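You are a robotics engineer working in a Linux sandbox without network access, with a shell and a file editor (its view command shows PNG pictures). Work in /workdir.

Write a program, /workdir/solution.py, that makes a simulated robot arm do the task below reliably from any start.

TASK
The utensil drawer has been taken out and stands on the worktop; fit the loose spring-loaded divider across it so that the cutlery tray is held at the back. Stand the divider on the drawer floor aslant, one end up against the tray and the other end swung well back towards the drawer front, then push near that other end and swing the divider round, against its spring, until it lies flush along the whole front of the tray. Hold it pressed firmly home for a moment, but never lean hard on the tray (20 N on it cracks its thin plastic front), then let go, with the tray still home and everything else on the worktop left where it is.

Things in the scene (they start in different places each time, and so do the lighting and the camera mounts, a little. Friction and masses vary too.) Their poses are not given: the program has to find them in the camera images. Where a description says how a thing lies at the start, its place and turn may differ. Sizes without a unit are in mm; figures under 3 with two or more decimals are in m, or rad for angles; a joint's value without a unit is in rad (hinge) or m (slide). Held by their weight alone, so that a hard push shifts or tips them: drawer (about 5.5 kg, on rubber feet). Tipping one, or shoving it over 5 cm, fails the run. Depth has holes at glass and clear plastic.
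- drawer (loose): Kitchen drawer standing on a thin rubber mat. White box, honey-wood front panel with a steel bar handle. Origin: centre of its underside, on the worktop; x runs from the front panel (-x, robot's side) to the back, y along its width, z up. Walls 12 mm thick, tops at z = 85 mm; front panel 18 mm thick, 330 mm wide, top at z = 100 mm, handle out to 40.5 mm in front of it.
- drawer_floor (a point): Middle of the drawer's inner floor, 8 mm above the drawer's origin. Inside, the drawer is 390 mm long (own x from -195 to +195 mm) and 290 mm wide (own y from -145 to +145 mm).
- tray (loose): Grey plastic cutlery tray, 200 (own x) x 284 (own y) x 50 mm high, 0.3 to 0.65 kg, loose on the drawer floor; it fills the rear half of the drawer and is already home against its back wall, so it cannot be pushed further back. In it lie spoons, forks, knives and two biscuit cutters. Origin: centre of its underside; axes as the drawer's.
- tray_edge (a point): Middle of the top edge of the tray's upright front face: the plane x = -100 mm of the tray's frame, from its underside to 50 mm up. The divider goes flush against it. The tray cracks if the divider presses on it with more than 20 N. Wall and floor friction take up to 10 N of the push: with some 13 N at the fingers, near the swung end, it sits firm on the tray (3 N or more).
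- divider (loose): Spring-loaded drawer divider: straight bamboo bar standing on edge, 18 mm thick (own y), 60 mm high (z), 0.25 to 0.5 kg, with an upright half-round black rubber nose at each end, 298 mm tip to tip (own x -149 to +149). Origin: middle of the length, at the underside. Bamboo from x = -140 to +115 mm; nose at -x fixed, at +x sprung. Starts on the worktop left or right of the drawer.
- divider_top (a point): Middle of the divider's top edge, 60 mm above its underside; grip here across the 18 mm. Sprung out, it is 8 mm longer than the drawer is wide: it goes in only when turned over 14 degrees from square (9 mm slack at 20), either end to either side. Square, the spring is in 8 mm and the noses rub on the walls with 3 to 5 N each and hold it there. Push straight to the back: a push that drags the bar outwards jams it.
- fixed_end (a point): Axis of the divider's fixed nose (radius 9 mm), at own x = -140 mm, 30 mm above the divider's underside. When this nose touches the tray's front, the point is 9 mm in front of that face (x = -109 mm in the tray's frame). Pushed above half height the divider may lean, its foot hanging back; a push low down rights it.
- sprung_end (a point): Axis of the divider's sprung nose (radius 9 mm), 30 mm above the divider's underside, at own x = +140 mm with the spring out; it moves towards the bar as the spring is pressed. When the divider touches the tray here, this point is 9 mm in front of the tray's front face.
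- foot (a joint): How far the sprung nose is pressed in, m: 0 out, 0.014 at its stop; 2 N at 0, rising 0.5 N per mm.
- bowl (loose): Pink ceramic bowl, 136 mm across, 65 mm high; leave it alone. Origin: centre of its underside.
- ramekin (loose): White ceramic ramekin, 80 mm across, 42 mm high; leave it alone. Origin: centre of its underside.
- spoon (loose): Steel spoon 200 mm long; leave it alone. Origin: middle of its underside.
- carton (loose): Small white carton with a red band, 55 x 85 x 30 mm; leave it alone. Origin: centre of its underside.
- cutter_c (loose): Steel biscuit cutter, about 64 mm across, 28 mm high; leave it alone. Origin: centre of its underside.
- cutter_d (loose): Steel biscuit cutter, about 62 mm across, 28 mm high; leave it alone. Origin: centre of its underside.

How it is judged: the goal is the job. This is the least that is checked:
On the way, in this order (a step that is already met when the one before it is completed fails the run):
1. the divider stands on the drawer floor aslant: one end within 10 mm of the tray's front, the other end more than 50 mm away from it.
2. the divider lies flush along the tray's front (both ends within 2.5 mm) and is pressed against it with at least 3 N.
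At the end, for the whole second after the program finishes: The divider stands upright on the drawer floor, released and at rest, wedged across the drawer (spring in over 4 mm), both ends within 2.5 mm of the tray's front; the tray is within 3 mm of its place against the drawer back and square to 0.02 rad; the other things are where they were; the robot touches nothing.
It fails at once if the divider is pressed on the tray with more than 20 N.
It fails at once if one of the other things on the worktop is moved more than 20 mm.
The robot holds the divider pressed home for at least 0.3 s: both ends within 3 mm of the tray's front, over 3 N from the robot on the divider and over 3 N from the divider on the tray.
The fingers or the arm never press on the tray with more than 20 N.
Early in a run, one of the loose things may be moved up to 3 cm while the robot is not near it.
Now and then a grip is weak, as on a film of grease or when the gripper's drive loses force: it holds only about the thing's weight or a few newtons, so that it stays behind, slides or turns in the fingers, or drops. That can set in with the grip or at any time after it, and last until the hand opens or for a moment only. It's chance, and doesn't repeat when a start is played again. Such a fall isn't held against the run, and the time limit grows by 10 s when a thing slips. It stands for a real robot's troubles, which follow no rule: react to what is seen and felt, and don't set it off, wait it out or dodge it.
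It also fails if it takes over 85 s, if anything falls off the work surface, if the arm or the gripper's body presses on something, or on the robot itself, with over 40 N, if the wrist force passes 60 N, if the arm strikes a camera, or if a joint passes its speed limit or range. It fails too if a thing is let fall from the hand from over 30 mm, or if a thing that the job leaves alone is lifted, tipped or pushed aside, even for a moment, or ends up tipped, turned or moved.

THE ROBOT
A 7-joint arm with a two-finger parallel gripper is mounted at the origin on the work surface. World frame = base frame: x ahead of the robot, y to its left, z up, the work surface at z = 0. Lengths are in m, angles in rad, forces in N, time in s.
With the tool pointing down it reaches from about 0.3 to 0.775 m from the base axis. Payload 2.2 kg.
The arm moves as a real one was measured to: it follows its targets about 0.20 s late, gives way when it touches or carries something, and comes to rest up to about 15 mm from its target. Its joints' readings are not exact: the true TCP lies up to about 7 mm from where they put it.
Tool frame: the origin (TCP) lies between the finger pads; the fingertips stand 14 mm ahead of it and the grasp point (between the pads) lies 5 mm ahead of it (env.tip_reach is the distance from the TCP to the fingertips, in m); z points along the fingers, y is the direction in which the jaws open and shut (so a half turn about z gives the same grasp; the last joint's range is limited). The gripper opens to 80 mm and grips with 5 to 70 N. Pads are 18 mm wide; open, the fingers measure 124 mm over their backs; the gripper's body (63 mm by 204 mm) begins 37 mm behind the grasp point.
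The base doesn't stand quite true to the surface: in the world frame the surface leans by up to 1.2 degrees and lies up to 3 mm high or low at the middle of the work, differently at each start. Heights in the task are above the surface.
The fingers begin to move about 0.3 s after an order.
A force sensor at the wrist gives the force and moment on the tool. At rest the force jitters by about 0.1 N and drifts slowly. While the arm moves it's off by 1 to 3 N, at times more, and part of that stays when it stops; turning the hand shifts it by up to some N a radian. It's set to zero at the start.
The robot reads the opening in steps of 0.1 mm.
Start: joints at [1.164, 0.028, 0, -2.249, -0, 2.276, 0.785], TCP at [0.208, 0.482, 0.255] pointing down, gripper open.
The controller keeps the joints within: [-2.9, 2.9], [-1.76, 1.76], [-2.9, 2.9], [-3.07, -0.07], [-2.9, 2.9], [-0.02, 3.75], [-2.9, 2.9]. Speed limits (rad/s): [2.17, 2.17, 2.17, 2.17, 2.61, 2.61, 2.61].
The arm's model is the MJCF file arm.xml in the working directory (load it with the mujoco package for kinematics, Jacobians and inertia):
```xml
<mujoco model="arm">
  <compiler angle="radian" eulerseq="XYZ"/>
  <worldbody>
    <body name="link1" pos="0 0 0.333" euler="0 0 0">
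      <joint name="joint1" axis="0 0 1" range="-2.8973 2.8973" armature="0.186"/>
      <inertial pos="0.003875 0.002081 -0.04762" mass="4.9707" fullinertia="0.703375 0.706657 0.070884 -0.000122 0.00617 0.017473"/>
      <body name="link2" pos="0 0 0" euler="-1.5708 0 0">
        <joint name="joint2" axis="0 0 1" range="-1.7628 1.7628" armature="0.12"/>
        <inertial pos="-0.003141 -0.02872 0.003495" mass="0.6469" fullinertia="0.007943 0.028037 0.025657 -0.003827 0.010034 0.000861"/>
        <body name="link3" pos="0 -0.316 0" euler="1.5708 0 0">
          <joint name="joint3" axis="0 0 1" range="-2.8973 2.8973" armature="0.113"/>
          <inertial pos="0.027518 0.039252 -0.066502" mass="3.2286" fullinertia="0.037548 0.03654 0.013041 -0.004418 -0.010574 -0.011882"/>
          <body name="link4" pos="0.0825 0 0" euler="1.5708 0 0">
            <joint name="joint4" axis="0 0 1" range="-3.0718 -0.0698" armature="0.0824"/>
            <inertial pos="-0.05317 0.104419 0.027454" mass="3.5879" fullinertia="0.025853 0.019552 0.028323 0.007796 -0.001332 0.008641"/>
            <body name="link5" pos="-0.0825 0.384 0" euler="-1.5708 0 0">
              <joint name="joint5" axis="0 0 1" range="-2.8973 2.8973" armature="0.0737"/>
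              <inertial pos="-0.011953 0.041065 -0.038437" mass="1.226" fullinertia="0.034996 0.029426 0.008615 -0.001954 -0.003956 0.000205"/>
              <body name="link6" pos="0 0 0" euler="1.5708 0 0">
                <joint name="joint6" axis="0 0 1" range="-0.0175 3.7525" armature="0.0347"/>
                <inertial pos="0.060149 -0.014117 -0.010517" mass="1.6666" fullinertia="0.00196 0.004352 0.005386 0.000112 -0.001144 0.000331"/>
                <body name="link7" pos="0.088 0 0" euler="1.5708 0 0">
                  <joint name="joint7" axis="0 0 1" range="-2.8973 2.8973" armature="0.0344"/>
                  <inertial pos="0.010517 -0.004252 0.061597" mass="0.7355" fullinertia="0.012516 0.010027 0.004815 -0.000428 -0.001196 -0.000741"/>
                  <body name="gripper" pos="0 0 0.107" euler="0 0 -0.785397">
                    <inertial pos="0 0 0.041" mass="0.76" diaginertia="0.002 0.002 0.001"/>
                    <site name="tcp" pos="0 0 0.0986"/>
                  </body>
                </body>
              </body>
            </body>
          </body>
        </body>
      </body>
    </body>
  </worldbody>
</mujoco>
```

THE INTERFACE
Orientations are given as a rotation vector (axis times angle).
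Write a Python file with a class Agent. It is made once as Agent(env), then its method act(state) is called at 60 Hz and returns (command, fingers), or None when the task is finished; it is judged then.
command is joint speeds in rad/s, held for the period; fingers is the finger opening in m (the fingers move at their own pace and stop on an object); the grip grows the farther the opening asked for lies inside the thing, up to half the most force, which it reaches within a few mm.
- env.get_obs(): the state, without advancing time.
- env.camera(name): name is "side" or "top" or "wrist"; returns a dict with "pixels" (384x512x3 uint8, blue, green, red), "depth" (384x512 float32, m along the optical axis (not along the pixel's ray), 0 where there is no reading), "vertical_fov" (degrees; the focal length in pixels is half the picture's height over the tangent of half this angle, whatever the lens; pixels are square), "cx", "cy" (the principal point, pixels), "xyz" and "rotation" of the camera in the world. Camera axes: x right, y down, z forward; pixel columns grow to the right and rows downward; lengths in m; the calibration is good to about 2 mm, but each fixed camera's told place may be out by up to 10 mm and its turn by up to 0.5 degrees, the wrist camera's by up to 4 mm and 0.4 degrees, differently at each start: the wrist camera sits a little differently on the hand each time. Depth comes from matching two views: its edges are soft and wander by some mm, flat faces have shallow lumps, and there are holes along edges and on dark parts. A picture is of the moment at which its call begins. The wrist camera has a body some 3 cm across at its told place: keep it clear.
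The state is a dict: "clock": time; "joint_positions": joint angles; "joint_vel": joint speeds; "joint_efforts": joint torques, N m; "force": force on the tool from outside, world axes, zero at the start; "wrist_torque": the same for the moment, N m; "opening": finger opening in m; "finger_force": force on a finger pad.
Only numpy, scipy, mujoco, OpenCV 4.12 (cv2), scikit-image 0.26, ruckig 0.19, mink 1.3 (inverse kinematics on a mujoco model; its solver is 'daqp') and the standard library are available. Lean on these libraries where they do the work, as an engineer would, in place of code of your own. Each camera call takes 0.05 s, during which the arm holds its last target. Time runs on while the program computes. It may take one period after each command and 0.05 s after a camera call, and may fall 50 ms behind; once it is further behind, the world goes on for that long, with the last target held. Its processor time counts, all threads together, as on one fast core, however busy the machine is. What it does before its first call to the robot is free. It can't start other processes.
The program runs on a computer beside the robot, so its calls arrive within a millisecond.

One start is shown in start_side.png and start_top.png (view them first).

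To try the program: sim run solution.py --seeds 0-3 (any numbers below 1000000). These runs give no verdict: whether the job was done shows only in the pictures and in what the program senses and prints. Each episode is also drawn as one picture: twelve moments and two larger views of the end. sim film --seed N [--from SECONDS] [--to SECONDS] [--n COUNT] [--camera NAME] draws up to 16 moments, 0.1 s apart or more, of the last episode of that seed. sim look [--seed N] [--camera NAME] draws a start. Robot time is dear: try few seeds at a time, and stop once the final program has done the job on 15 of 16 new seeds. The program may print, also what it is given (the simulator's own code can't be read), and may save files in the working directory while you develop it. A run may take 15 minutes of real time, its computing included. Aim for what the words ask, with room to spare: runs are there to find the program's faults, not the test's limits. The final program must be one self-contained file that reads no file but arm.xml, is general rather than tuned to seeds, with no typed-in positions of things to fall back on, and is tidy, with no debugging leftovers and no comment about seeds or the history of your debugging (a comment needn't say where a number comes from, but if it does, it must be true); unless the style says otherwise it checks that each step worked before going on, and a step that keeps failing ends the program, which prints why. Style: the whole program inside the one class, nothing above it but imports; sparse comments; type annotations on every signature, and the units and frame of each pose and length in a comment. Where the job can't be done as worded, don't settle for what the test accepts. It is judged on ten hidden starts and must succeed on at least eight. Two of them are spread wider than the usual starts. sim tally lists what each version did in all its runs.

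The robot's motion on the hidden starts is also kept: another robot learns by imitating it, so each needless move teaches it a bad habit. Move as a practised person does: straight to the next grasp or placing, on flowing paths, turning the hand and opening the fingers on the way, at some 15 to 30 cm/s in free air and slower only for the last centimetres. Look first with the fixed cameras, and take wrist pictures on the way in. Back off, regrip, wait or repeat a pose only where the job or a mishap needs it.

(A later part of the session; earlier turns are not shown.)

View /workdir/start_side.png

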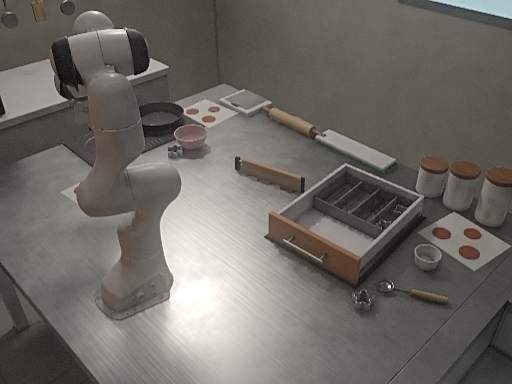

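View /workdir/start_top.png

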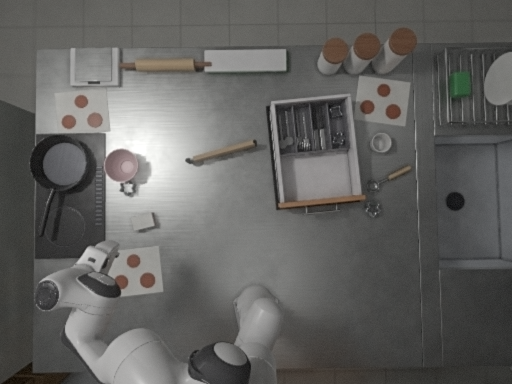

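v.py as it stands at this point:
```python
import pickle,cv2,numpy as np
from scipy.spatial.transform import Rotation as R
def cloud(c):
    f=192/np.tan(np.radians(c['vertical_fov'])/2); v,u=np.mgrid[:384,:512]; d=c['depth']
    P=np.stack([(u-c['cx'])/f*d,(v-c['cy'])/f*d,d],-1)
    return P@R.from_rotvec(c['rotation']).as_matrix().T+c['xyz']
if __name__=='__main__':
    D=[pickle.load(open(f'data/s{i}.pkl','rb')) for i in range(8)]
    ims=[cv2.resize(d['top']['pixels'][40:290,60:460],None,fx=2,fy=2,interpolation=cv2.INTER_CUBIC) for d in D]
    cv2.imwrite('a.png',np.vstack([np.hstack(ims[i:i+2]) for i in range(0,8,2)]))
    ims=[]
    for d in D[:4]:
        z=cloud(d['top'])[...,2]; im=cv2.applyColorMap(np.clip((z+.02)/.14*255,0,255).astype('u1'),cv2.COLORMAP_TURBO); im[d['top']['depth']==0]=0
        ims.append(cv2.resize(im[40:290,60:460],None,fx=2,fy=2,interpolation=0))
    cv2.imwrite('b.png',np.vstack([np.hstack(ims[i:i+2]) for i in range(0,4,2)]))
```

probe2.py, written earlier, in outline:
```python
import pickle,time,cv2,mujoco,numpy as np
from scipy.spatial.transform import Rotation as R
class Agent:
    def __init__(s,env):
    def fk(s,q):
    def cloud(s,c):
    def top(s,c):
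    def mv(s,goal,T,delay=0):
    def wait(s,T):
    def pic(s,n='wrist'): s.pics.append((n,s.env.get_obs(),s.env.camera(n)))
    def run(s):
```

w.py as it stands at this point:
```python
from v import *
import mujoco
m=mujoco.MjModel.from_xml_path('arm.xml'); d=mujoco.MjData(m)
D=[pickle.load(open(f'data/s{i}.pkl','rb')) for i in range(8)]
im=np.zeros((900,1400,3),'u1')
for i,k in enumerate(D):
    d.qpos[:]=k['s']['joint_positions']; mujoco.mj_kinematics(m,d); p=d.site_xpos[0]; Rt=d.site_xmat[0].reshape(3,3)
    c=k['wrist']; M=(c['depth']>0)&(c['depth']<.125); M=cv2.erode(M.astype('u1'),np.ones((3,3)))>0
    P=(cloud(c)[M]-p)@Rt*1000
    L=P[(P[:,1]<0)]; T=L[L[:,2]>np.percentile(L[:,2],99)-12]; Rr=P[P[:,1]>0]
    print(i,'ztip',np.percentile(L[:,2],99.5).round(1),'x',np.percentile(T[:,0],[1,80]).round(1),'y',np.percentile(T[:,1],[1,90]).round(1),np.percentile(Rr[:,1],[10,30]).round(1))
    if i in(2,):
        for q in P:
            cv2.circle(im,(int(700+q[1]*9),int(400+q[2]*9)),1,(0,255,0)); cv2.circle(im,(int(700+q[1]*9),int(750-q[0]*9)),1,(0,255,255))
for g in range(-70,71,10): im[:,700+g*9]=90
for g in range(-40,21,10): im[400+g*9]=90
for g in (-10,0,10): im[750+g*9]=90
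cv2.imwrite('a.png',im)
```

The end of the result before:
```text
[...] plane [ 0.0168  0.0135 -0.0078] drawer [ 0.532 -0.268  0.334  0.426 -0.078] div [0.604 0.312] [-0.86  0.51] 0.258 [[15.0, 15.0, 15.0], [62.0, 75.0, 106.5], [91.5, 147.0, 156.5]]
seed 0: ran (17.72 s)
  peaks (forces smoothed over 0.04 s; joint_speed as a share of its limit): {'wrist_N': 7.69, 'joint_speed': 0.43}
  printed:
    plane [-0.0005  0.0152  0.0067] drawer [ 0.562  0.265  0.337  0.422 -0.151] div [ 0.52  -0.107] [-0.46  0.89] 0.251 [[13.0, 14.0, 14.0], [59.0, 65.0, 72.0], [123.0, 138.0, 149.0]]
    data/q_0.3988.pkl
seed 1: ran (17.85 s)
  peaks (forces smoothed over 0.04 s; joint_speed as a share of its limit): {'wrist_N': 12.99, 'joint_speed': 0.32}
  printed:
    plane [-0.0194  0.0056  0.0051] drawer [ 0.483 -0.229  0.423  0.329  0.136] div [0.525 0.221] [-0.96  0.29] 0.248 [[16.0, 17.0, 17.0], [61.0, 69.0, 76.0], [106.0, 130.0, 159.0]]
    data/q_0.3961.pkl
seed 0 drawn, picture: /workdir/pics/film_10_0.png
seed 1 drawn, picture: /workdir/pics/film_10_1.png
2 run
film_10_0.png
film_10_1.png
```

```bash
cd /workdir; python -c "import matplotlib; print(matplotlib.__version__)"; cat > an.py <<'E'
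from v import *
import probe2,sys
a=probe2.Agent(None); np.set_printoptions(suppress=True,linewidth=200,precision=1)
for n in ('0.3988','0.3961'):
    log,pics=pickle.load(open(f'data/q_{n}.pkl','rb'))
    for st,q,f in log[::20]:
        p,Rt,_=a.fk(q); p2,R2,_=a.fk(st['joint_positions'])
        print(f"{st['clock']:5.2f}",p*1e3,'e',(p2-p)*1e3,'r',R.from_matrix(R2@Rt.T).as_rotvec()*1e3,'dq',(st['joint_positions']-q)*1e3,'F',st['force'],(st['wrist_torque']*100).round(),round(st['opening']*1e3,1),round(st['finger_force'],1))
    print()
ims=[c['pixels'] for n,s,c in pics if n=='wrist'][1:]; ims+= [ims[0]*0]*(12-len(ims))
cv2.imwrite('a.png',np.vstack([np.hstack(ims[i:i+4]) for i in(0,4,8)]))
E
python an.py
```

View /workdir/a.png

View /workdir/pics/film_10_1.png

```text
 0.00 [207.5 481.7 254.7] e [0. 0. 0.] r [0. 0. 0.] dq [0. 0. 0. 0. 0. 0. 0.] F [0. 0. 0.] [-0. -0. -0.] 80.5 0.0
 0.43 [211.1 474.9 254.1] e [-3.6  6.6  0.4] r [-1.   0.4 25.9] dq [  6.6  12.6   4.8  17.2  -0.1  -5.7 -14.5] F [-0.2  0.1  0.2] [ 2.  2. -0.] 80.2 0.0
 0.77 [231.4 436.7 250.9] e [-12.5  30.   -2.5] r [-15.    7.8 110.2] dq [ 35.1  70.3  13.6  83.1   1.8 -29.8 -62.7] F [-1.9  0.3  1.1] [10.  3.  1.] 80.0 0.0
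 1.10 [273.1 358.1 244.2] e [-20.1  54.5  -1.2] r [-20.6  18.6 196.5] dq [  85.   110.1   16.2  128.7   13.4  -46.4 -105.3] F [-0.   0.6 -0.4] [10. -1.  0.] 80.0 0.0
 1.43 [331.6 248.  234.9] e [-25.3  68.2   1. ] r [-11.5  29.5 256.1] dq [ 144.9   89.9   13.5  104.2   29.3  -44.8 -120.7] F [ 0.9 -1.1 -0.8] [ 7. -6. -0.] 80.0 0.0
 1.77 [396.2 126.3 224.6] e [-29.4  67.1   3.6] r [  2.4  26.1 274. ] dq [ 172.    -0.6    2.3   16.7   18.2  -40.7 -113.3] F [-0.   2.1 -1.2] [ -2. -10.  -0.] 80.0 0.0
 2.10 [454.7  16.3 215.3] e [-37.4  54.5   7.9] r [ 10.7   5.6 244.8] dq [ 145.2 -106.5  -17.9  -90.3   -8.   -20.1 -109.4] F [-0.  -0.9  1.3] [-8. -4. -1.] 80.0 0.0
 2.48 [496.4 -62.3 208.6] e [-29.1  25.2   7.3] r [ -6.7   1.5 151.6] dq [ 87.6 -98.8 -40.9 -99.6 -27.5   0.9 -84.2] F [-0.  -2.  -0.4] [-12.  -8.  -0.] 80.0 0.0
 2.82 [ 516.7 -100.5  205.4] e [-19.4  14.5   3.6] r [-11.9  -1.2  91.1] dq [ 64.5 -64.3 -41.  -76.  -19.2  15.3 -53.6] F [ 0.8 -1.1 -0.2] [-6. -9. -1.] 80.0 0.0
 3.15 [ 520.3 -107.3  204.8] e [-7.7 -1.1 -0.9] r [-13.2  -3.9  28.3] dq [ 30.9 -19.6 -33.4 -31.7 -13.3  18.6 -20.9] F [ 0.6 -1.4 -0.5] [-6. -9. -1.] 80.0 0.0
 3.48 [ 520.3 -107.3  204.8] e [-4.9 -0.6 -1.5] r [-10.7  -5.2  17.6] dq [ 20.3 -11.9 -21.4 -23.2 -10.5  18.6 -10.8] F [ 0.1 -0.9 -0. ] [-2. -5. -1.] 80.0 0.0
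 3.82 [ 520.3 -107.3  204.8] e [-4.8 -0.5 -1.5] r [-9.7 -5.6 16.5] dq [ 15.6 -11.9 -16.7 -23.   -9.6  18.6 -10.4] F [ 0.2 -0.9  0. ] [-3. -6. -0.] 80.0 0.0
 4.15 [ 520.3 -107.3  204.8] e [-4.8 -0.5 -1.5] r [-9.2 -5.7 16.2] dq [ 13.8 -11.9 -14.9 -23.   -9.2  18.6 -10.4] F [-0.2 -0.9  0. ] [-3. -5. -1.] 80.0 0.0
 4.53 [ 520.3 -107.3  188.3] e [-5.1 -0.4 13.7] r [-8.6 -3.2 16.2] dq [ 13.2 -40.1 -14.3 -13.8  -9.1 -21.4 -10.4] F [ 0.3 -0.7  0.1] [-4. -7. -1.] 80.0 0.0
 4.87 [ 520.3 -107.3  126.2] e [-4.3 -0.5 44.7] r [-6.4  8.8 16.7] dq [  13.  -103.4  -13.9   -1.6   -9.1 -109.1  -10.3] F [ 0.8 -1.7  1. ] [ -5. -10.  -2.] 80.0 0.0
 5.25 [ 520.3 -107.3   67.5] e [-5.8 -0.3 31.1] r [-5.9 15.5 17.1] dq [ 12.4 -84.9 -13.6 -21.2  -9.  -77.6  -9.7] F [ 0.4 -2.8  0.4] [ -5. -11.  -2.] 80.0 0.0
 5.58 [ 520.3 -107.3   54.8] e [-9.2  0.3  2.9] r [-5.5 19.3 17.4] dq [ 12.2 -21.2 -13.3 -21.7  -9.  -17.3  -9.1] F [-0.2 -1.1 -0.3] [ -4. -10.  -0.] 80.0 0.0
 5.92 [ 520.3 -107.3   54.8] e [-6.2 -0.3  0.6] r [-6.2 15.7 17.3] dq [ 12.  -10.5 -13.1 -12.2  -9.  -12.4  -8.9] F [ 0.6 -1.1  0.1] [ -4. -11.  -1.] 80.0 0.0
 6.25 [ 520.3 -107.3   54.8] e [-5.9 -0.3  0.8] r [-6.3 15.2 17.3] dq [ 12.1 -10.4 -13.1 -11.6  -9.  -12.4  -8.9] F [ 0.2 -1.  -0.1] [ -4. -10.  -1.] 80.0 0.0
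 6.58 [ 520.3 -107.3   54.8] e [-5.9 -0.3  0.8] r [-6.3 15.2 17.3] dq [ 12.  -10.5 -13.1 -11.6  -9.  -12.4  -8.9] F [ 0.4 -1.  -0. ] [ -3. -10.  -1.] 78.9 0.0
 6.92 [ 520.3 -107.3   54.8] e [-5.9 -0.3  0.8] r [-6.3 15.2 17.2] dq [ 12.  -10.5 -13.1 -11.6  -9.  -12.4  -8.9] F [ 0.2 -1.1 -0.2] [ -3. -10.  -1.] 47.7 0.0
 7.25 [ 520.3 -107.3   54.8] e [-5.9 -0.5  0.8] r [-6.3 15.  16.8] dq [ 11.4 -10.4 -12.9 -11.5  -8.9 -12.3  -8.8] F [ 0.3 -1.  -1.4] [ -5. -14.   3.] 17.9 34.9
 7.58 [ 520.3 -107.3   54.8] e [-5.9 -0.5  0.8] r [-6.3 15.  16.8] dq [ 11.4 -10.4 -12.9 -11.5  -8.9 -12.2  -8.9] F [ 0.4 -1.2 -0.3] [ -5. -12.   2.] 17.9 34.9
 8.02 [ 520.3 -107.3   59.1] e [-5.9 -0.5 -3.4] r [-6.3 15.  16.8] dq [ 11.4   0.5 -12.9  -9.1  -9.   -3.8  -8.8] F [ 0.3 -1.3 -0.2] [ -5. -11.   2.] 17.9 34.9
 8.35 [ 520.3 -107.3  114.8] e [ -3.7  -0.8 -52.9] r [-6.9 11.4 16.9] dq [ 11.4 123.6 -12.6  10.9  -9.  103.   -8.8] F [-0.7 -1.9 -4.9] [ 3. -7. -0.] 17.9 34.9
 8.68 [ 520.3 -107.3  170.5] e [  3.3  -2.1 -42.8] r [-7.3  6.7 15.7] dq [ 11.4 100.9 -12.5   9.2  -9.   86.6  -8.8] F [ 0.6 -1.9 -4.2] [  2. -11.  -1.] 17.9 34.9
 9.02 [ 520.3 -107.3  174.8] e [ 2.7 -1.9 -7.5] r [-8.   1.1 15. ] dq [ 11.4  22.2 -12.4   7.7  -8.9  15.1  -8.8] F [ 0.1 -1.2 -2.8] [ 3. -6. -0.] 17.9 34.9
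 9.35 [ 520.3 -107.3  174.8] e [ 0.3 -1.4 -9.4] r [-6.8  6.5 15. ] dq [ 11.4  22.  -12.4   2.8  -9.   14.2  -8.7] F [ 0.3 -1.1 -3.9] [ 3. -7. -0.] 17.9 34.9
 9.73 [ 520.1 -104.6  174.8] e [ 0.5 -4.1 -9.5] r [-6.8  6.7 16.4] dq [  8.   24.  -13.8   5.4  -8.5  13.5 -15.2] F [ 0.2 -1.1 -3.9] [ 3. -9. -0.] 17.9 34.9
10.07 [517.7 -76.4 175.3] e [  2.9 -23.5 -11.4] r [-3.3  9.7 22.6] dq [-29.9  42.5 -12.3  27.   -5.2   6.6 -60.5] F [ 0.3 -1.2 -4.3] [ -6. -10.  -1.] 17.9 34.9
10.40 [512.1 -11.  176.3] e [  7.1 -43.6 -14.4] r [ 1.9 18.7 32.1] dq [ -71.7   60.   -11.4   43.8   -0.7   -2.5 -114.8] F [-0.3 -1.2 -3.6] [ -7. -13.  -1.] 17.9 34.9
10.78 [504.3  79.9 177.7] e [  6.7 -37.2 -12.8] r [ 3.  21.2 34.1] dq [ -73.1   39.2   -1.6   18.8    3.7   -0.7 -111.9] F [-1.4 -2.1 -3.8] [  7. -13.  -3.] 17.9 34.9
11.12 [496.4 172.  179.1] e [  2.  -50.4 -12.9] r [ 2.  19.4 37.7] dq [-101.4    2.4    5.5  -34.1    7.9   18.  -139.6] F [-0.6 -2.8 -4.6] [ -3. -11.  -2.] 17.9 34.9
11.50 [490.5 240.8 180.1] e [ -6.  -34.7  -6.3] r [ 7.3  1.1 31.2] dq [-78.1 -36.9  22.  -75.2   7.7  39.8 -92.9] F [ 0.1 -1.6 -6. ] [ 1. -8. -2.] 17.9 34.9
11.88 [487.8 272.7 180.6] e [ -8.  -13.7  -7.1] r [ 7.8  1.5 21.4] dq [-47.3 -20.5  30.8 -54.4   1.9  35.9 -39.7] F [-0.2 -1.5 -4.5] [ 8. -7. -1.] 17.9 34.9
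12.22 [487.4 276.6 180.6] e [-6.4 -4.4 -7.9] r [ 3.4  0.7 14.9] dq [-27.4  -4.4  25.6 -32.4  -4.3  28.8 -14.1] F [ 0.1 -0.9 -3.8] [ 8. -8. -1.] 17.9 34.9
12.55 [487.4 276.6 180.6] e [-5.1 -5.1 -8.1] r [ 0.2 -0.3 12.8] dq [-22.6  -2.   19.2 -29.1  -7.1  27.4 -11.2] F [ 0.2 -1.  -3.7] [ 4. -8. -0.] 17.9 34.9
12.98 [487.4 276.6 180.6] e [-5.1 -5.1 -8.1] r [-1.1 -1.  13.1] dq [-19.3  -2.   16.1 -29.   -8.3  27.3 -10.5] F [ 0.1 -1.  -3.7] [ 5. -7. -0.] 17.9 34.9
13.32 [487.4 276.6 179.8] e [-5.  -5.2 -7.2] r [-1.4 -1.1 13.1] dq [-19.2  -3.6  15.9 -28.6  -8.7  25.3 -10.2] F [ 0.4 -1.2 -3.9] [ 5. -9. -1.] 17.9 34.9
13.65 [487.4 276.6 175.4] e [-5.5 -5.4 -4.5] r [-3.   1.5 13.1] dq [-18.9  -8.7  15.6 -26.9  -8.8  15.4 -10. ] F [-0. -1. -4.] [ 5. -9. -1.] 17.9 34.9
13.98 [487.4 276.6 166. ] e [-6.9 -6.3 -0.8] r [-7.9 10.5 13.1] dq [-18.7 -16.1  15.4 -23.7  -8.9  -5.5 -10. ] F [-0.3 -1.1 -3. ] [  6. -10.  -1.] 17.9 34.9
14.32 [487.4 276.6 151.7] e [-7.9 -6.7  3.1] r [-12.   18.7  13.1] dq [-18.7 -23.3  15.4 -19.8  -8.9 -25.7 -10. ] F [-0.1 -1.  -3.4] [  7. -12.  -2.] 17.9 34.9
14.70 [487.4 276.6 133.7] e [-7.5 -6.1  4.7] r [-11.5  19.2  13.2] dq [-18.3 -25.   15.3 -17.6  -9.  -29.8  -9.7] F [-0.2 -0.7 -1. ] [-35. -13.  -6.] 17.9 34.9
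15.03 [487.4 276.6 113.6] e [-7.1 -4.4 13.2] r [-8.8 15.3 12.9] dq [-15.7 -42.2  15.  -18.2  -9.  -41.7  -7.1] F [-0.5 -0.4 -0.1] [-25. -11.  -6.] 17.9 35.0
15.42 [487.4 276.6  93.8] e [-7.7 -3.3 10.8] r [-7.4 14.9 14.7] dq [-13.9 -37.9  14.9 -20.9  -9.  -33.7  -7.1] F [-0.6  0.   0.1] [-13. -15.  -2.] 17.9 35.0
15.75 [487.4 276.6  88.2] e [-6.9 -2.3 11.5] r [-5.6 12.3 15.4] dq [-13.1 -38.   14.9 -19.5  -8.9 -32.   -7.1] F [-1.4 -1.4  6.4] [-47.  41.  40.] 17.9 35.1
16.08 [487.4 276.6  88.2] e [-6.9 -2.3 11.5] r [-5.7 12.3 15.4] dq [-13.1 -37.9  14.9 -19.5  -9.  -31.9  -7.1] F [-1.5 -1.5  6.4] [-46.  41.  39.] 17.9 35.1

 0.00 [207.5 481.7 254.7] e [0. 0. 0.] r [0. 0. 0.] dq [0. 0. 0. 0. 0. 0. 0.] F [0. 0. 0.] [ 0. -1.  0.] 80.5 0.0
 0.43 [211.2 478.7 254. ] e [-3.6  3.   0.7] r [-0.6  0.3 16.8] dq [ 5.   2.8  3.6  5.7 -0.1 -3.5 -8.1] F [-0.2  0.1 -0.1] [0. 2. 1.] 80.2 0.0
 0.77 [231.8 461.8 250.2] e [-14.4  12.7   1.7] r [-6.5  3.  76.1] dq [ 25.   15.1  10.6  25.6  -0.3 -17.7 -40.3] F [-0.2  0.9 -0.4] [4. 3. 0.] 80.0 0.0
 1.10 [274.2 426.9 242.4] e [-24.   23.5   1.5] r [-16.7   9.9 133.5] dq [ 52.1  27.6  11.9  43.9   0.1 -35.7 -69.6] F [-1.6  0.4 -0.1] [6. 1. 1.] 80.0 0.0
 1.43 [333.5 378.2 231.5] e [-30.6  29.7   2.8] r [-16.1  12.6 174.7] dq [ 76.3  14.1   7.8  31.3  -0.7 -37.6 -90.1] F [ 2.3  1.7 -1.7] [ 6. -2. -0.] 80.0 0.0
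 1.77 [399.2 324.3 219.4] e [-34.8  26.7   8.3] r [-10.3   9.8 187.5] dq [ 85.5 -31.3  -0.5 -11.2  -6.3 -34.1 -98.1] F [-1.4  0.9  0.7] [ 4. -4.  1.] 80.0 0.0
 2.10 [458.6 275.6 208.4] e [-36.9  17.3   7.6] r [ -9.6   5.8 168.8] dq [ 76.5 -66.3  -9.2 -63.1 -14.2 -12.8 -91.7] F [-0.4  0.2 -0.3] [ 1. -4. -0.] 80.0 0.0
 2.48 [501.  240.8 200.6] e [-23.3   3.6   4.9] r [-14.8   3.6 105. ] dq [ 51.8 -54.3 -24.3 -59.6 -17.1  -4.2 -65.5] F [ 0.4 -0.1 -0.7] [-0. -7.  0.] 80.0 0.0
 2.82 [521.6 223.8 196.8] e [-15.9  -0.2   2.8] r [-14.8   1.5  64.6] dq [ 43.8 -39.2 -30.2 -47.2 -12.5   0.7 -41.8] F [-0.9 -0.4  1. ] [ 2. -7. -0.] 80.0 0.0
 3.15 [525.2 220.8 196.1] e [-6.4 -5.5 -0.1] r [-10.9   1.5  22.5] dq [ 23.7 -18.  -26.7 -25.6  -5.7   1.9 -20.9] F [-0.3  0.2  0.2] [ 2. -5. -1.] 80.0 0.0
 3.48 [525.2 220.8 196.1] e [-5.5 -4.  -0.4] r [-7.1  2.3 14.7] dq [ 17.3 -14.4 -19.2 -21.2  -2.1   1.9 -14.6] F [-0.5  0.3  0.1] [ 2. -4. -0.] 80.0 0.0
 3.82 [525.2 220.8 196.1] e [-5.6 -3.8 -0.4] r [-5.6  2.8 13.8] dq [ 14.2 -14.4 -16.  -21.1  -0.8   1.9 -14.6] F [-0.2  0.2 -0.1] [ 2. -4. -0.] 80.0 0.0
 4.15 [525.2 220.8 196.1] e [-5.6 -3.8 -0.4] r [-5.1  3.1 13.4] dq [ 13.  -14.4 -14.8 -21.1  -0.3   1.8 -14.6] F [-0.5  0.3 -0.1] [ 3. -4. -1.] 80.0 0.0
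 4.53 [525.2 220.8 179.6] e [-5.9 -3.9 14.7] r [-5.9  5.6 13.3] dq [ 12.5 -40.8 -14.3 -13.2  -0.1 -35.1 -14.7] F [-0.4  0.3  0.4] [ 2. -4. -0.] 80.0 0.0
 4.87 [525.2 220.8 117.5] e [-3.5 -2.9 44.3] r [-7.3  7.1 13.4] dq [  12.2  -96.8  -14.    -4.8   -0.1 -101.4  -14.5] F [-0.1  0.5  0.7] [ 3. -6.  0.] 80.0 0.0
 5.25 [525.2 220.8  58.8] e [-5.4 -4.1 30.3] r [-11.2  11.8  13.8] dq [ 11.9 -80.  -13.6 -26.   -0.  -69.2 -14.2] F [-0.6  0.9 -1.6] [ 4. -6.  0.] 80.0 0.0
 5.58 [525.2 220.8  46.1] e [-8.2 -5.3  2.7] r [-13.2  14.4  14.1] dq [ 11.7 -21.4 -13.2 -24.6  -0.  -15.1 -13.8] F [-0.4  0.3 -0.7] [ 3. -5. -0.] 80.0 0.0
 5.92 [525.2 220.8  46.1] e [-5.3 -4.   0.7] r [-11.6  10.5  14. ] dq [ 11.5 -11.4 -13.  -14.4   0.  -11.1 -13.7] F [-0.8  0.1 -0.1] [ 4. -6. -0.] 80.0 0.0
 6.25 [525.2 220.8  46.1] e [-5.  -3.9  0.9] r [-11.3  10.   14. ] dq [ 11.6 -11.4 -13.  -13.8   0.  -11.1 -13.6] F [-0.8  0.2  0.1] [ 4. -6. -1.] 80.0 0.0
 6.58 [525.2 220.8  46.1] e [-5.  -3.9  0.9] r [-11.4  10.   14. ] dq [ 11.5 -11.4 -13.  -13.8   0.  -11.1 -13.6] F [-0.8  0.   0.1] [ 4. -6. -0.] 78.9 0.0
 6.92 [525.2 220.8  46.1] e [-5.  -3.9  0.9] r [-11.3  10.   14. ] dq [ 11.6 -11.4 -13.  -13.8   0.  -11.1 -13.6] F [-0.9  0.2 -0. ] [ 3. -6. -1.] 47.7 0.0
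 7.25 [525.2 220.8  46.1] e [-4.7 -4.5  1. ] r [-11.2   9.9  12.4] dq [ 10.2 -11.4 -12.8 -13.7   0.  -11.1 -13.3] F [-0.9  0.1 -0. ] [ 9. -4.  2.] 17.9 34.9
 7.58 [525.2 220.8  46.1] e [-4.7 -4.5  1. ] r [-11.2   9.9  12.4] dq [ 10.1 -11.4 -12.8 -13.7   0.  -11.1 -13.3] F [-0.5 -0.3 -0.5] [  1. -13.   3.] 17.9 34.9
 8.02 [525.2 220.8  50.4] e [-4.7 -4.5 -3.3] r [-11.2  10.   12.4] dq [ 10.1  -1.2 -12.8 -11.1   0.   -3.6 -13.3] F [-0.5 -0.1 -0.4] [ -0. -13.   3.] 17.9 34.9
 8.35 [525.2 220.8 106.1] e [ -2.9  -3.1 -52.7] r [-9.2  6.5 12.9] dq [ 10.1 114.4 -11.9  12.    0.   92.9 -13.1] F [-1.3  0.2 -5.5] [ 9. 16. -1.] 17.9 34.9
 8.68 [525.2 220.8 161.9] e [  3.2  -0.  -42.8] r [-6.1  3.1 12.5] dq [ 10.1  94.2 -11.6  10.8   0.   78.2 -13.1] F [-0.2  0.4 -4.2] [ 9. 10. -0.] 17.9 34.9
 9.02 [525.2 220.8 166.1] e [ 3.2  0.1 -7.7] r [-3.5 -0.9 12.2] dq [ 10.1  21.9 -11.6   9.6   0.   11.8 -13.1] F [-0.6  0.1 -3.3] [ 9. 14. -0.] 17.9 34.9
 9.35 [525.2 220.8 166.1] e [  0.5  -1.  -10.1] r [-6.1  5.3 12.2] dq [ 10.1  21.9 -11.6   3.4   0.   11.3 -13.1] F [-0.7  0.1 -3.9] [ 8. 13. -0.] 17.9 34.9
 9.73 [524.4 217.6 166.1] e [  1.3   2.2 -10.2] r [-6.1  5.4 16.9] dq [ 13.   26.7  -9.8  10.8  -0.8   8.6 -12.6] F [-0.6  0.4 -3.7] [10. 12.  1.] 17.9 34.9
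10.07 [515.8 183.8 166.1] e [  8.1  25.2 -13.6] r [-9.5 15.4 50. ] dq [ 31.8  72.    5.9  71.5  -6.7 -17.2  -7. ] F [ 0.4  1.2 -3.9] [20.  7.  1.] 17.9 34.9
10.40 [495.9 105.5 166.1] e [ 18.1  49.2 -14.9] r [-16.4  31.3  80.6] dq [ 65.9 112.9  18.  127.3 -12.  -48.7  13.3] F [ 0.3  0.9 -4.3] [22.  2.  1.] 17.9 34.9
10.78 [468.3  -3.3 166. ] e [ 18.8  43.4 -13.9] r [-13.3  37.6  56.7] dq [ 81.5  93.7  10.3  92.6  -7.8 -37.5  42. ] F [-0.6  2.4 -4.8] [ 7.  2. -1.] 17.9 34.9
11.12 [ 440.3 -113.6  165.9] e [ 18.4  58.  -11.9] r [-2.  37.8 74.6] dq [130.4  58.5   3.8  46.7  -3.1 -25.5  62.3] F [-0.1  0.6 -3.1] [19. -1.  0.] 17.9 34.9
11.50 [ 419.3 -196.   165.9] e [  8.5  38.1 -10.4] r [ 6.2 33.3 44.6] dq [107.1  18.8 -21.7  -2.1  -6.2 -12.6  45.9] F [-0.9  0.1 -4.3] [12. -3. -0.] 17.9 34.9
11.88 [ 409.7 -234.2  165.8] e [-5.8 15.3 -8.1] r [ 7.4 24.9  5.9] dq [ 64.9  -3.3 -40.8 -25.8  -6.   -3.1  23.2] F [-1.6  0.5 -3. ] [ 7.  3. -2.] 17.9 34.9
12.22 [ 408.5 -238.9  165.8] e [-8.2  5.2 -5.8] r [  6.5  17.7 -14.1] dq [ 34.6  -4.2 -33.1 -20.9  -2.5  -2.   17.7] F [-0.5  0.2 -3.5] [ 8.  2. -2.] 17.9 34.9
12.55 [ 408.5 -238.9  165.8] e [-7.5  5.8 -6.4] r [  8.3  17.8 -12.6] dq [ 23.1  -1.8 -19.9 -19.5  -0.9  -2.   16.6] F [-0.6  0.6 -3.4] [12. -0. -1.] 17.9 34.9
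12.98 [ 408.5 -238.9  165.8] e [-7.5  5.8 -6.4] r [  8.8  17.4 -12.9] dq [ 16.6  -1.8 -13.6 -19.3  -0.3  -1.9  16.1] F [-0.7  0.5 -3.7] [12.  1. -1.] 17.9 34.9
13.32 [ 408.5 -238.9  165. ] e [-7.5  5.9 -5.6] r [  9.   17.4 -12.8] dq [ 16.3  -3.7 -13.1 -19.1  -0.1  -4.3  16. ] F [-0.8  0.6 -3.5] [12. -0. -1.] 17.9 34.9
13.65 [ 408.5 -238.9  160.6] e [-8.   6.2 -2.8] r [ 10.8  20.5 -12.8] dq [ 15.6 -10.7 -12.5 -17.7  -0.  -16.1  15.9] F [-0.4  0.5 -3.7] [10.  0. -1.] 17.9 34.9
13.98 [ 408.5 -238.9  151.2] e [-8.   6.2  0.9] r [ 11.6  22.2 -12.8] dq [ 15.4 -18.9 -12.3 -15.4   0.  -28.6  15.9] F [-0.8  0.7 -3.3] [11. -1. -1.] 17.9 34.9
14.32 [ 408.5 -238.9  136.9] e [-7.5  5.8  4.1] r [ 11.4  22.4 -12.7] dq [ 15.4 -25.4 -12.2 -13.3   0.  -37.3  15.9] F [-1.   0.5 -3.6] [11. -1. -1.] 17.9 34.9
14.70 [ 408.5 -238.9  118.8] e [-6.   4.6  9.9] r [  7.4  16.2 -13.2] dq [ 14.5 -38.4 -11.9 -13.2   0.  -42.9  15.9] F [-2.8  2.3  0.6] [ -9.  23. -25.] 17.9 35.0
15.03 [ 408.5 -238.9   98.8] e [-5.7  4.6 14.5] r [  5.8  14.3 -12.7] dq [ 14.3 -51.5 -11.2 -16.5   0.  -50.4  15.9] F [-2.7  1.5  0.3] [ -4.  15. -16.] 17.9 35.0
15.42 [ 408.5 -238.9   79. ] e [-6.9  5.6 11.4] r [  5.6  14.9 -11.7] dq [ 14.3 -46.6 -10.4 -23.1   0.  -39.2  15.9] F [-2.   1.6  0.3] [-11.   1. -12.] 17.9 35.0
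15.75 [ 408.5 -238.9   66.4] e [-6.4  5.2 13.1] r [  1.8   8.8 -11.7] dq [ 14.2 -51.4 -10.3 -27.7   0.  -32.3  15.9] F [-5.6  4.2 10. ] [ 41.  77. -24.] 17.9 35.0
16.08 [ 408.5 -238.9   66.4] e [-6.4  5.2 13.1] r [  1.8   8.7 -11.7] dq [ 14.2 -51.4 -10.3 -27.7   0.  -32.2  15.9] F [-5.4  4.  10. ] [ 41.  78. -25.] 17.9 35.0
16.42 [ 408.5 -238.9   66.4] e [-6.4  5.2 13.1] r [  1.8   8.7 -11.7] dq [ 14.2 -51.4 -10.3 -27.7   0.  -32.2  15.9] F [-5.3  4.2  9.9] [ 42.  77. -25.] 17.9 35.0

Traceback (most recent call last):
  File "<string>", line 1, in <module>
    import matplotlib; print(matplotlib.__version__)
    ^^^^^^^^^^^^^^^^^
ModuleNotFoundError: No module named 'matplotlib'
```

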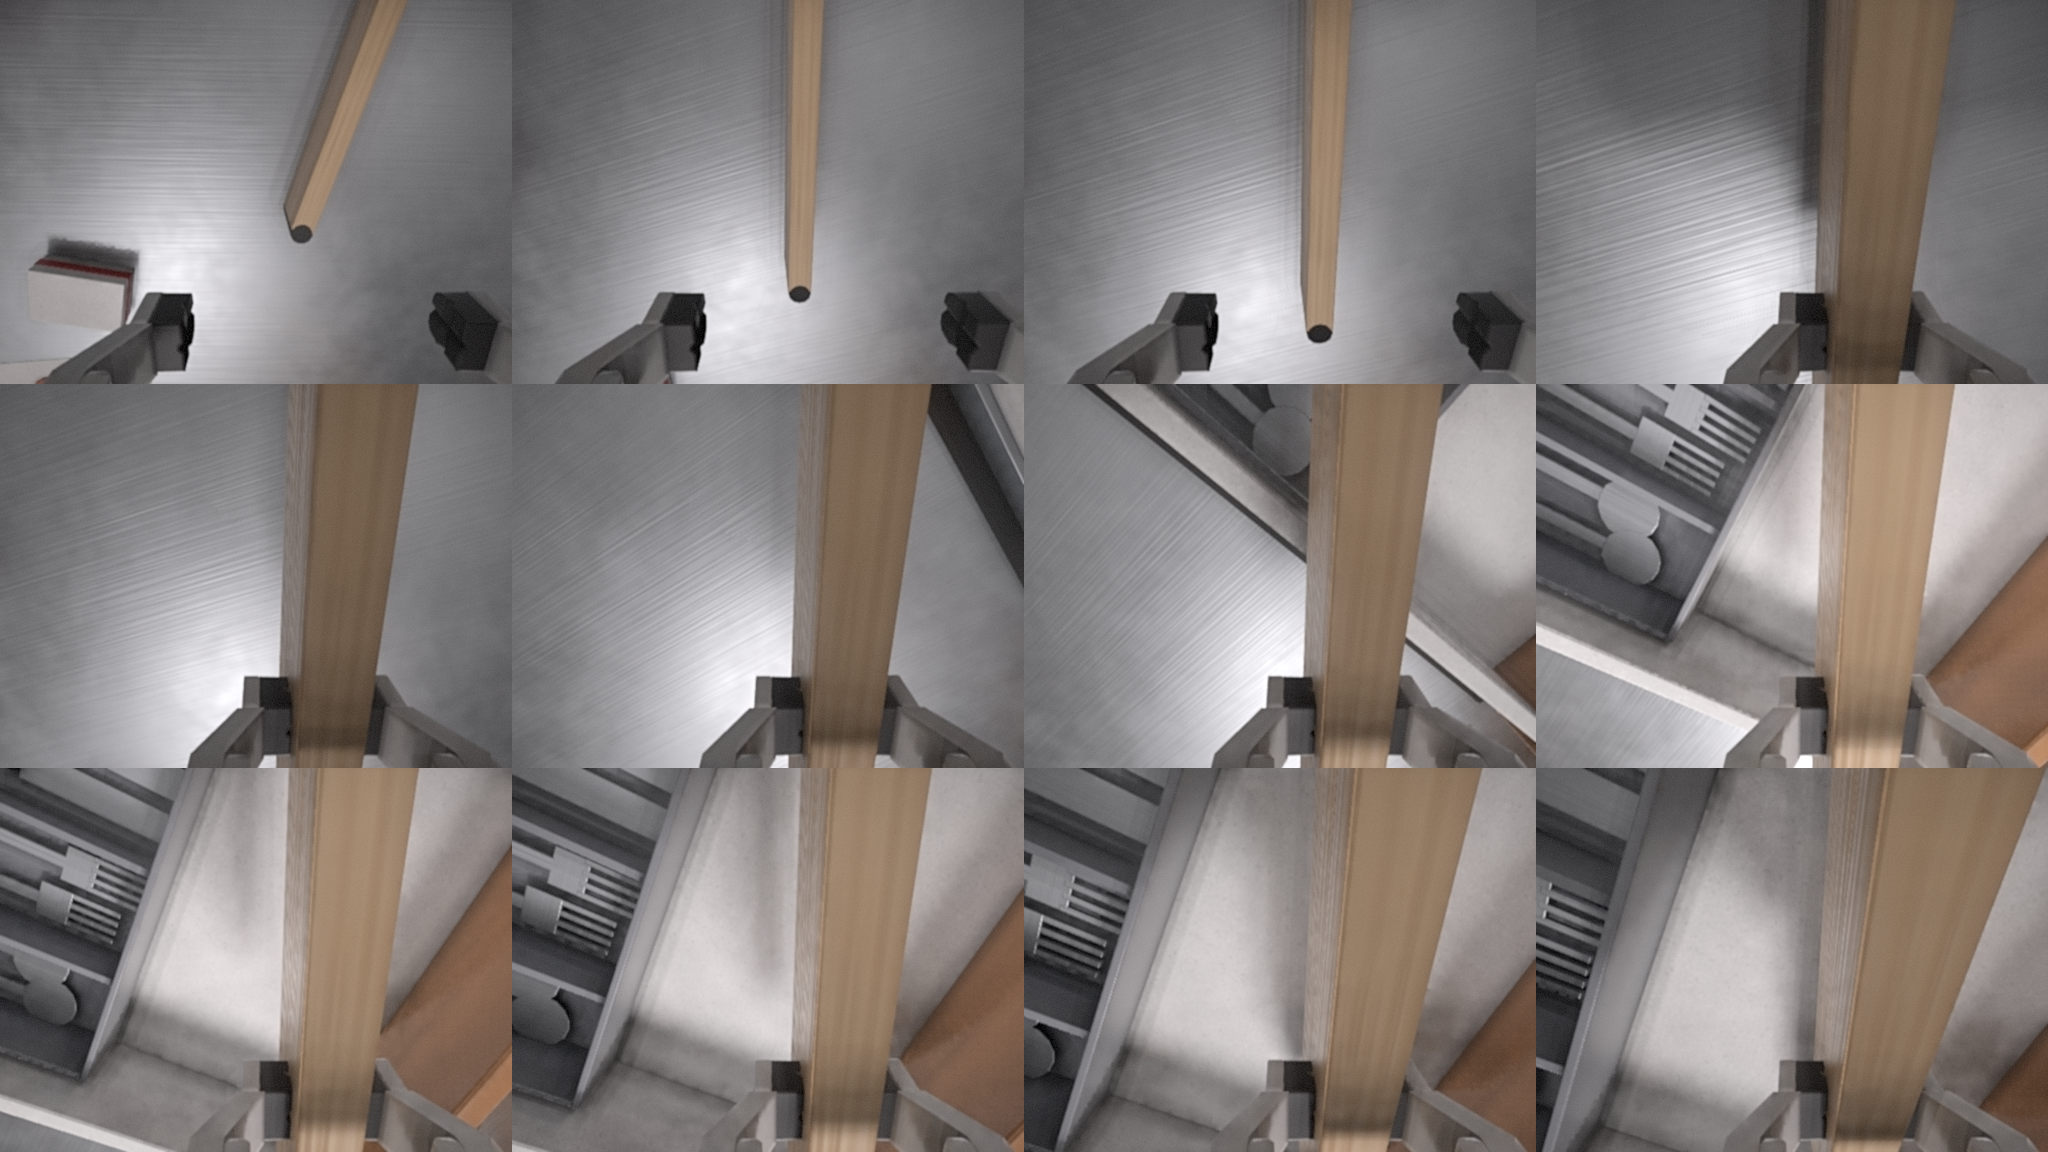

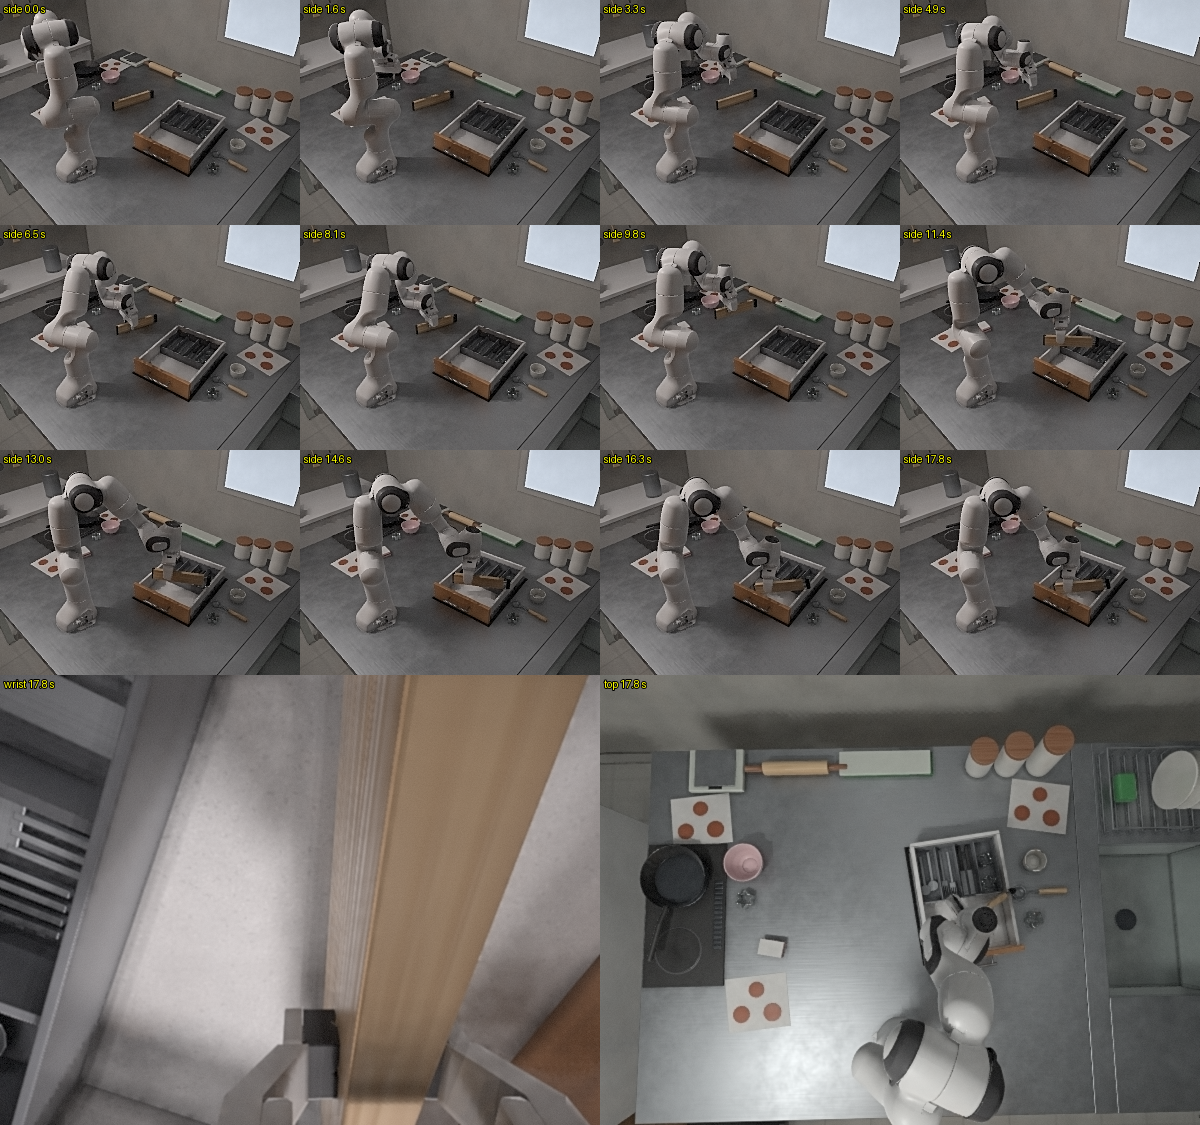

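```bash
cd /workdir; cat > ident.py <<'E'
from v import *
import probe2,mujoco
a=probe2.Agent(None); m,d=a.m,a.d; np.set_printoptions(suppress=True,linewidth=200,precision=2)
from scipy.signal import savgol_filter
for lag in(0,1,2,3,4):
  A=[];b=[];fr=[];V=[]
  for n in ('0.3988','0.3961'):
    log,pics=pickle.load(open(f'data/q_{n}.pkl','rb'))
    T=np.array([l[0]['clock'] for l in log]); acc=savgol_filter(np.array([l[0]['joint_vel'] for l in log]),7,2,deriv=1,delta=1/60,axis=0)
    for i in range(8,len(log)-4):
        if T[i+3]-T[i-7]>.18: continue
        st=log[i][0]; q=st['joint_positions']; v=st['joint_vel']; e=log[i-lag][1]-q; p,Rt,J=a.fk(q)
        d.qvel[:]=v; mujoco.mj_forward(m,d); t=st['joint_efforts']-d.qfrc_bias; M=np.zeros(7); mujoco.mj_mulM(m,d,M,acc[i])
        A.append(np.c_[np.diag(e),-np.diag(v),J[:3].T@J[:3]@e,J[3:].T@J[3:]@e,-J[:3].T@J[:3]@v,-J[3:].T@J[3:]@v,np.eye(7)*(n=='0.3988'),np.eye(7)*(n!='0.3988')]); b.append(t)
        if T[i]<6: fr.append(t-M);V.append(v)
  A=np.vstack(A);b=np.hstack(b); x=np.linalg.lstsq(A,b)[0]; print(lag,(A@x-b).std(),x[:7],x[7:14],x[14:18])
fr=np.array(fr);V=np.array(V)
for j in range(7):
    k=abs(V[:,j])>.015; print(j,np.linalg.lstsq(np.c_[np.sign(V[k,j]),V[k,j],np.ones(k.sum())],fr[k,j])[0],(V[k,j]>0).mean())
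E
python ident.py
cat > w.py <<'E'
from v import *
import probe2
a=probe2.Agent(None); out=[]
for i in range(8):
    k=pickle.load(open(f'data/s{i}.pkl','rb')); p,Rt,_=a.fk(k['s']['joint_positions'])
    c=k['wrist']; M=(c['depth']>0)&(c['depth']<.125); M=cv2.erode(M.astype('u1'),np.ones((5,5)))>0
    P=(cloud(c)-p)@Rt*1000; S=cv2.blur(P,(3,3)); N=np.cross(np.gradient(S,axis=0),np.gradient(S,axis=1)); N/=np.linalg.norm(N,axis=2)[...,None]+1e-9
    P=P[M];N=N[M]
    r=[]
    for k,ax in(((N[:,0]>.9)&(P[:,2]>-2),0),((N[:,1]>.85)&(P[:,1]<0)&(P[:,2]>-5),1),((N[:,1]<-.85)&(P[:,1]>0)&(P[:,2]>-5),1),((N[:,2]<-.9)&(abs(P[:,2]+4)<8),2)):
        r+=[np.median(P[k,ax]),k.sum()]
    out.append(r)
np.set_printoptions(suppress=True,precision=1); print(np.array(out),np.mean(out,0))
E
python w.py
```

```text
0 0.25628542608036586 [37.24 36.76 48.57 13.67 34.06 19.09  7.58] [ 8.38  8.1  10.13  3.79  8.84  3.09  1.41] [242.51  15.14  31.29   2.95]
1 0.21214324189127579 [39.75 37.66 48.7  14.91 32.87 20.59  7.31] [8.1  8.25 9.05 4.14 8.3  3.17 1.25] [272.65  16.61  32.37   2.95]
2 0.17320031650804238 [41.34 38.58 48.68 15.89 31.57 21.95  6.95] [7.58 8.37 7.77 4.38 7.67 3.16 1.06] [302.24  17.89  32.38   2.87]
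3 0.1498131587807505 [41.87 39.61 48.52 16.51 30.24 23.1   6.58] [6.84 8.46 6.32 4.47 6.99 3.04 0.87] [329.07  18.89  31.02   2.72]
4 0.15349841837627604 [41.38 40.78 48.24 16.7  28.98 23.98  6.28] [5.94 8.49 4.75 4.39 6.29 2.81 0.68] [350.97  19.56  28.17   2.5 ]
0 [ 0.41  0.35 -0.41] 0.0
1 [ 0.99  0.18 -0.45] 0.7871148459383753
2 [ 0.76 -0.67 -0.31] 0.4732142857142857
3 [0.79 0.52 0.69] 0.5439093484419264
4 [0.87 0.01 0.11] 0.40384615384615385
5 [0.34 0.16 0.34] 1.0
6 [0.19 0.17 0.19] 1.0
[[   6.6  987.   -38.3  263.    42.1  616.    -5.8 1025. ]
 [   6.7  817.   -42.5  232.    38.4  389.    -4.9  673. ]
 [   5.4 1320.   -39.4  384.    41.   865.    -4.1 1517. ]
 [   8.9 1072.   -39.4  317.    41.   511.    -6.1 1449. ]
 [   9.1 1519.   -40.   584.    41.2 1150.    -1.2 1484. ]
 [  11.1 1427.   -38.9  326.    41.7  707.    -2.7 1175. ]
 [   8.4  658.   -38.5  226.    42.2  622.    -7.  1108. ]
 [   8.4  798.   -41.1  336.    40.   740.    -5.1  998. ]] [   8.1 1074.8  -39.8  333.5   40.9  700.    -4.6 1178.6]
```

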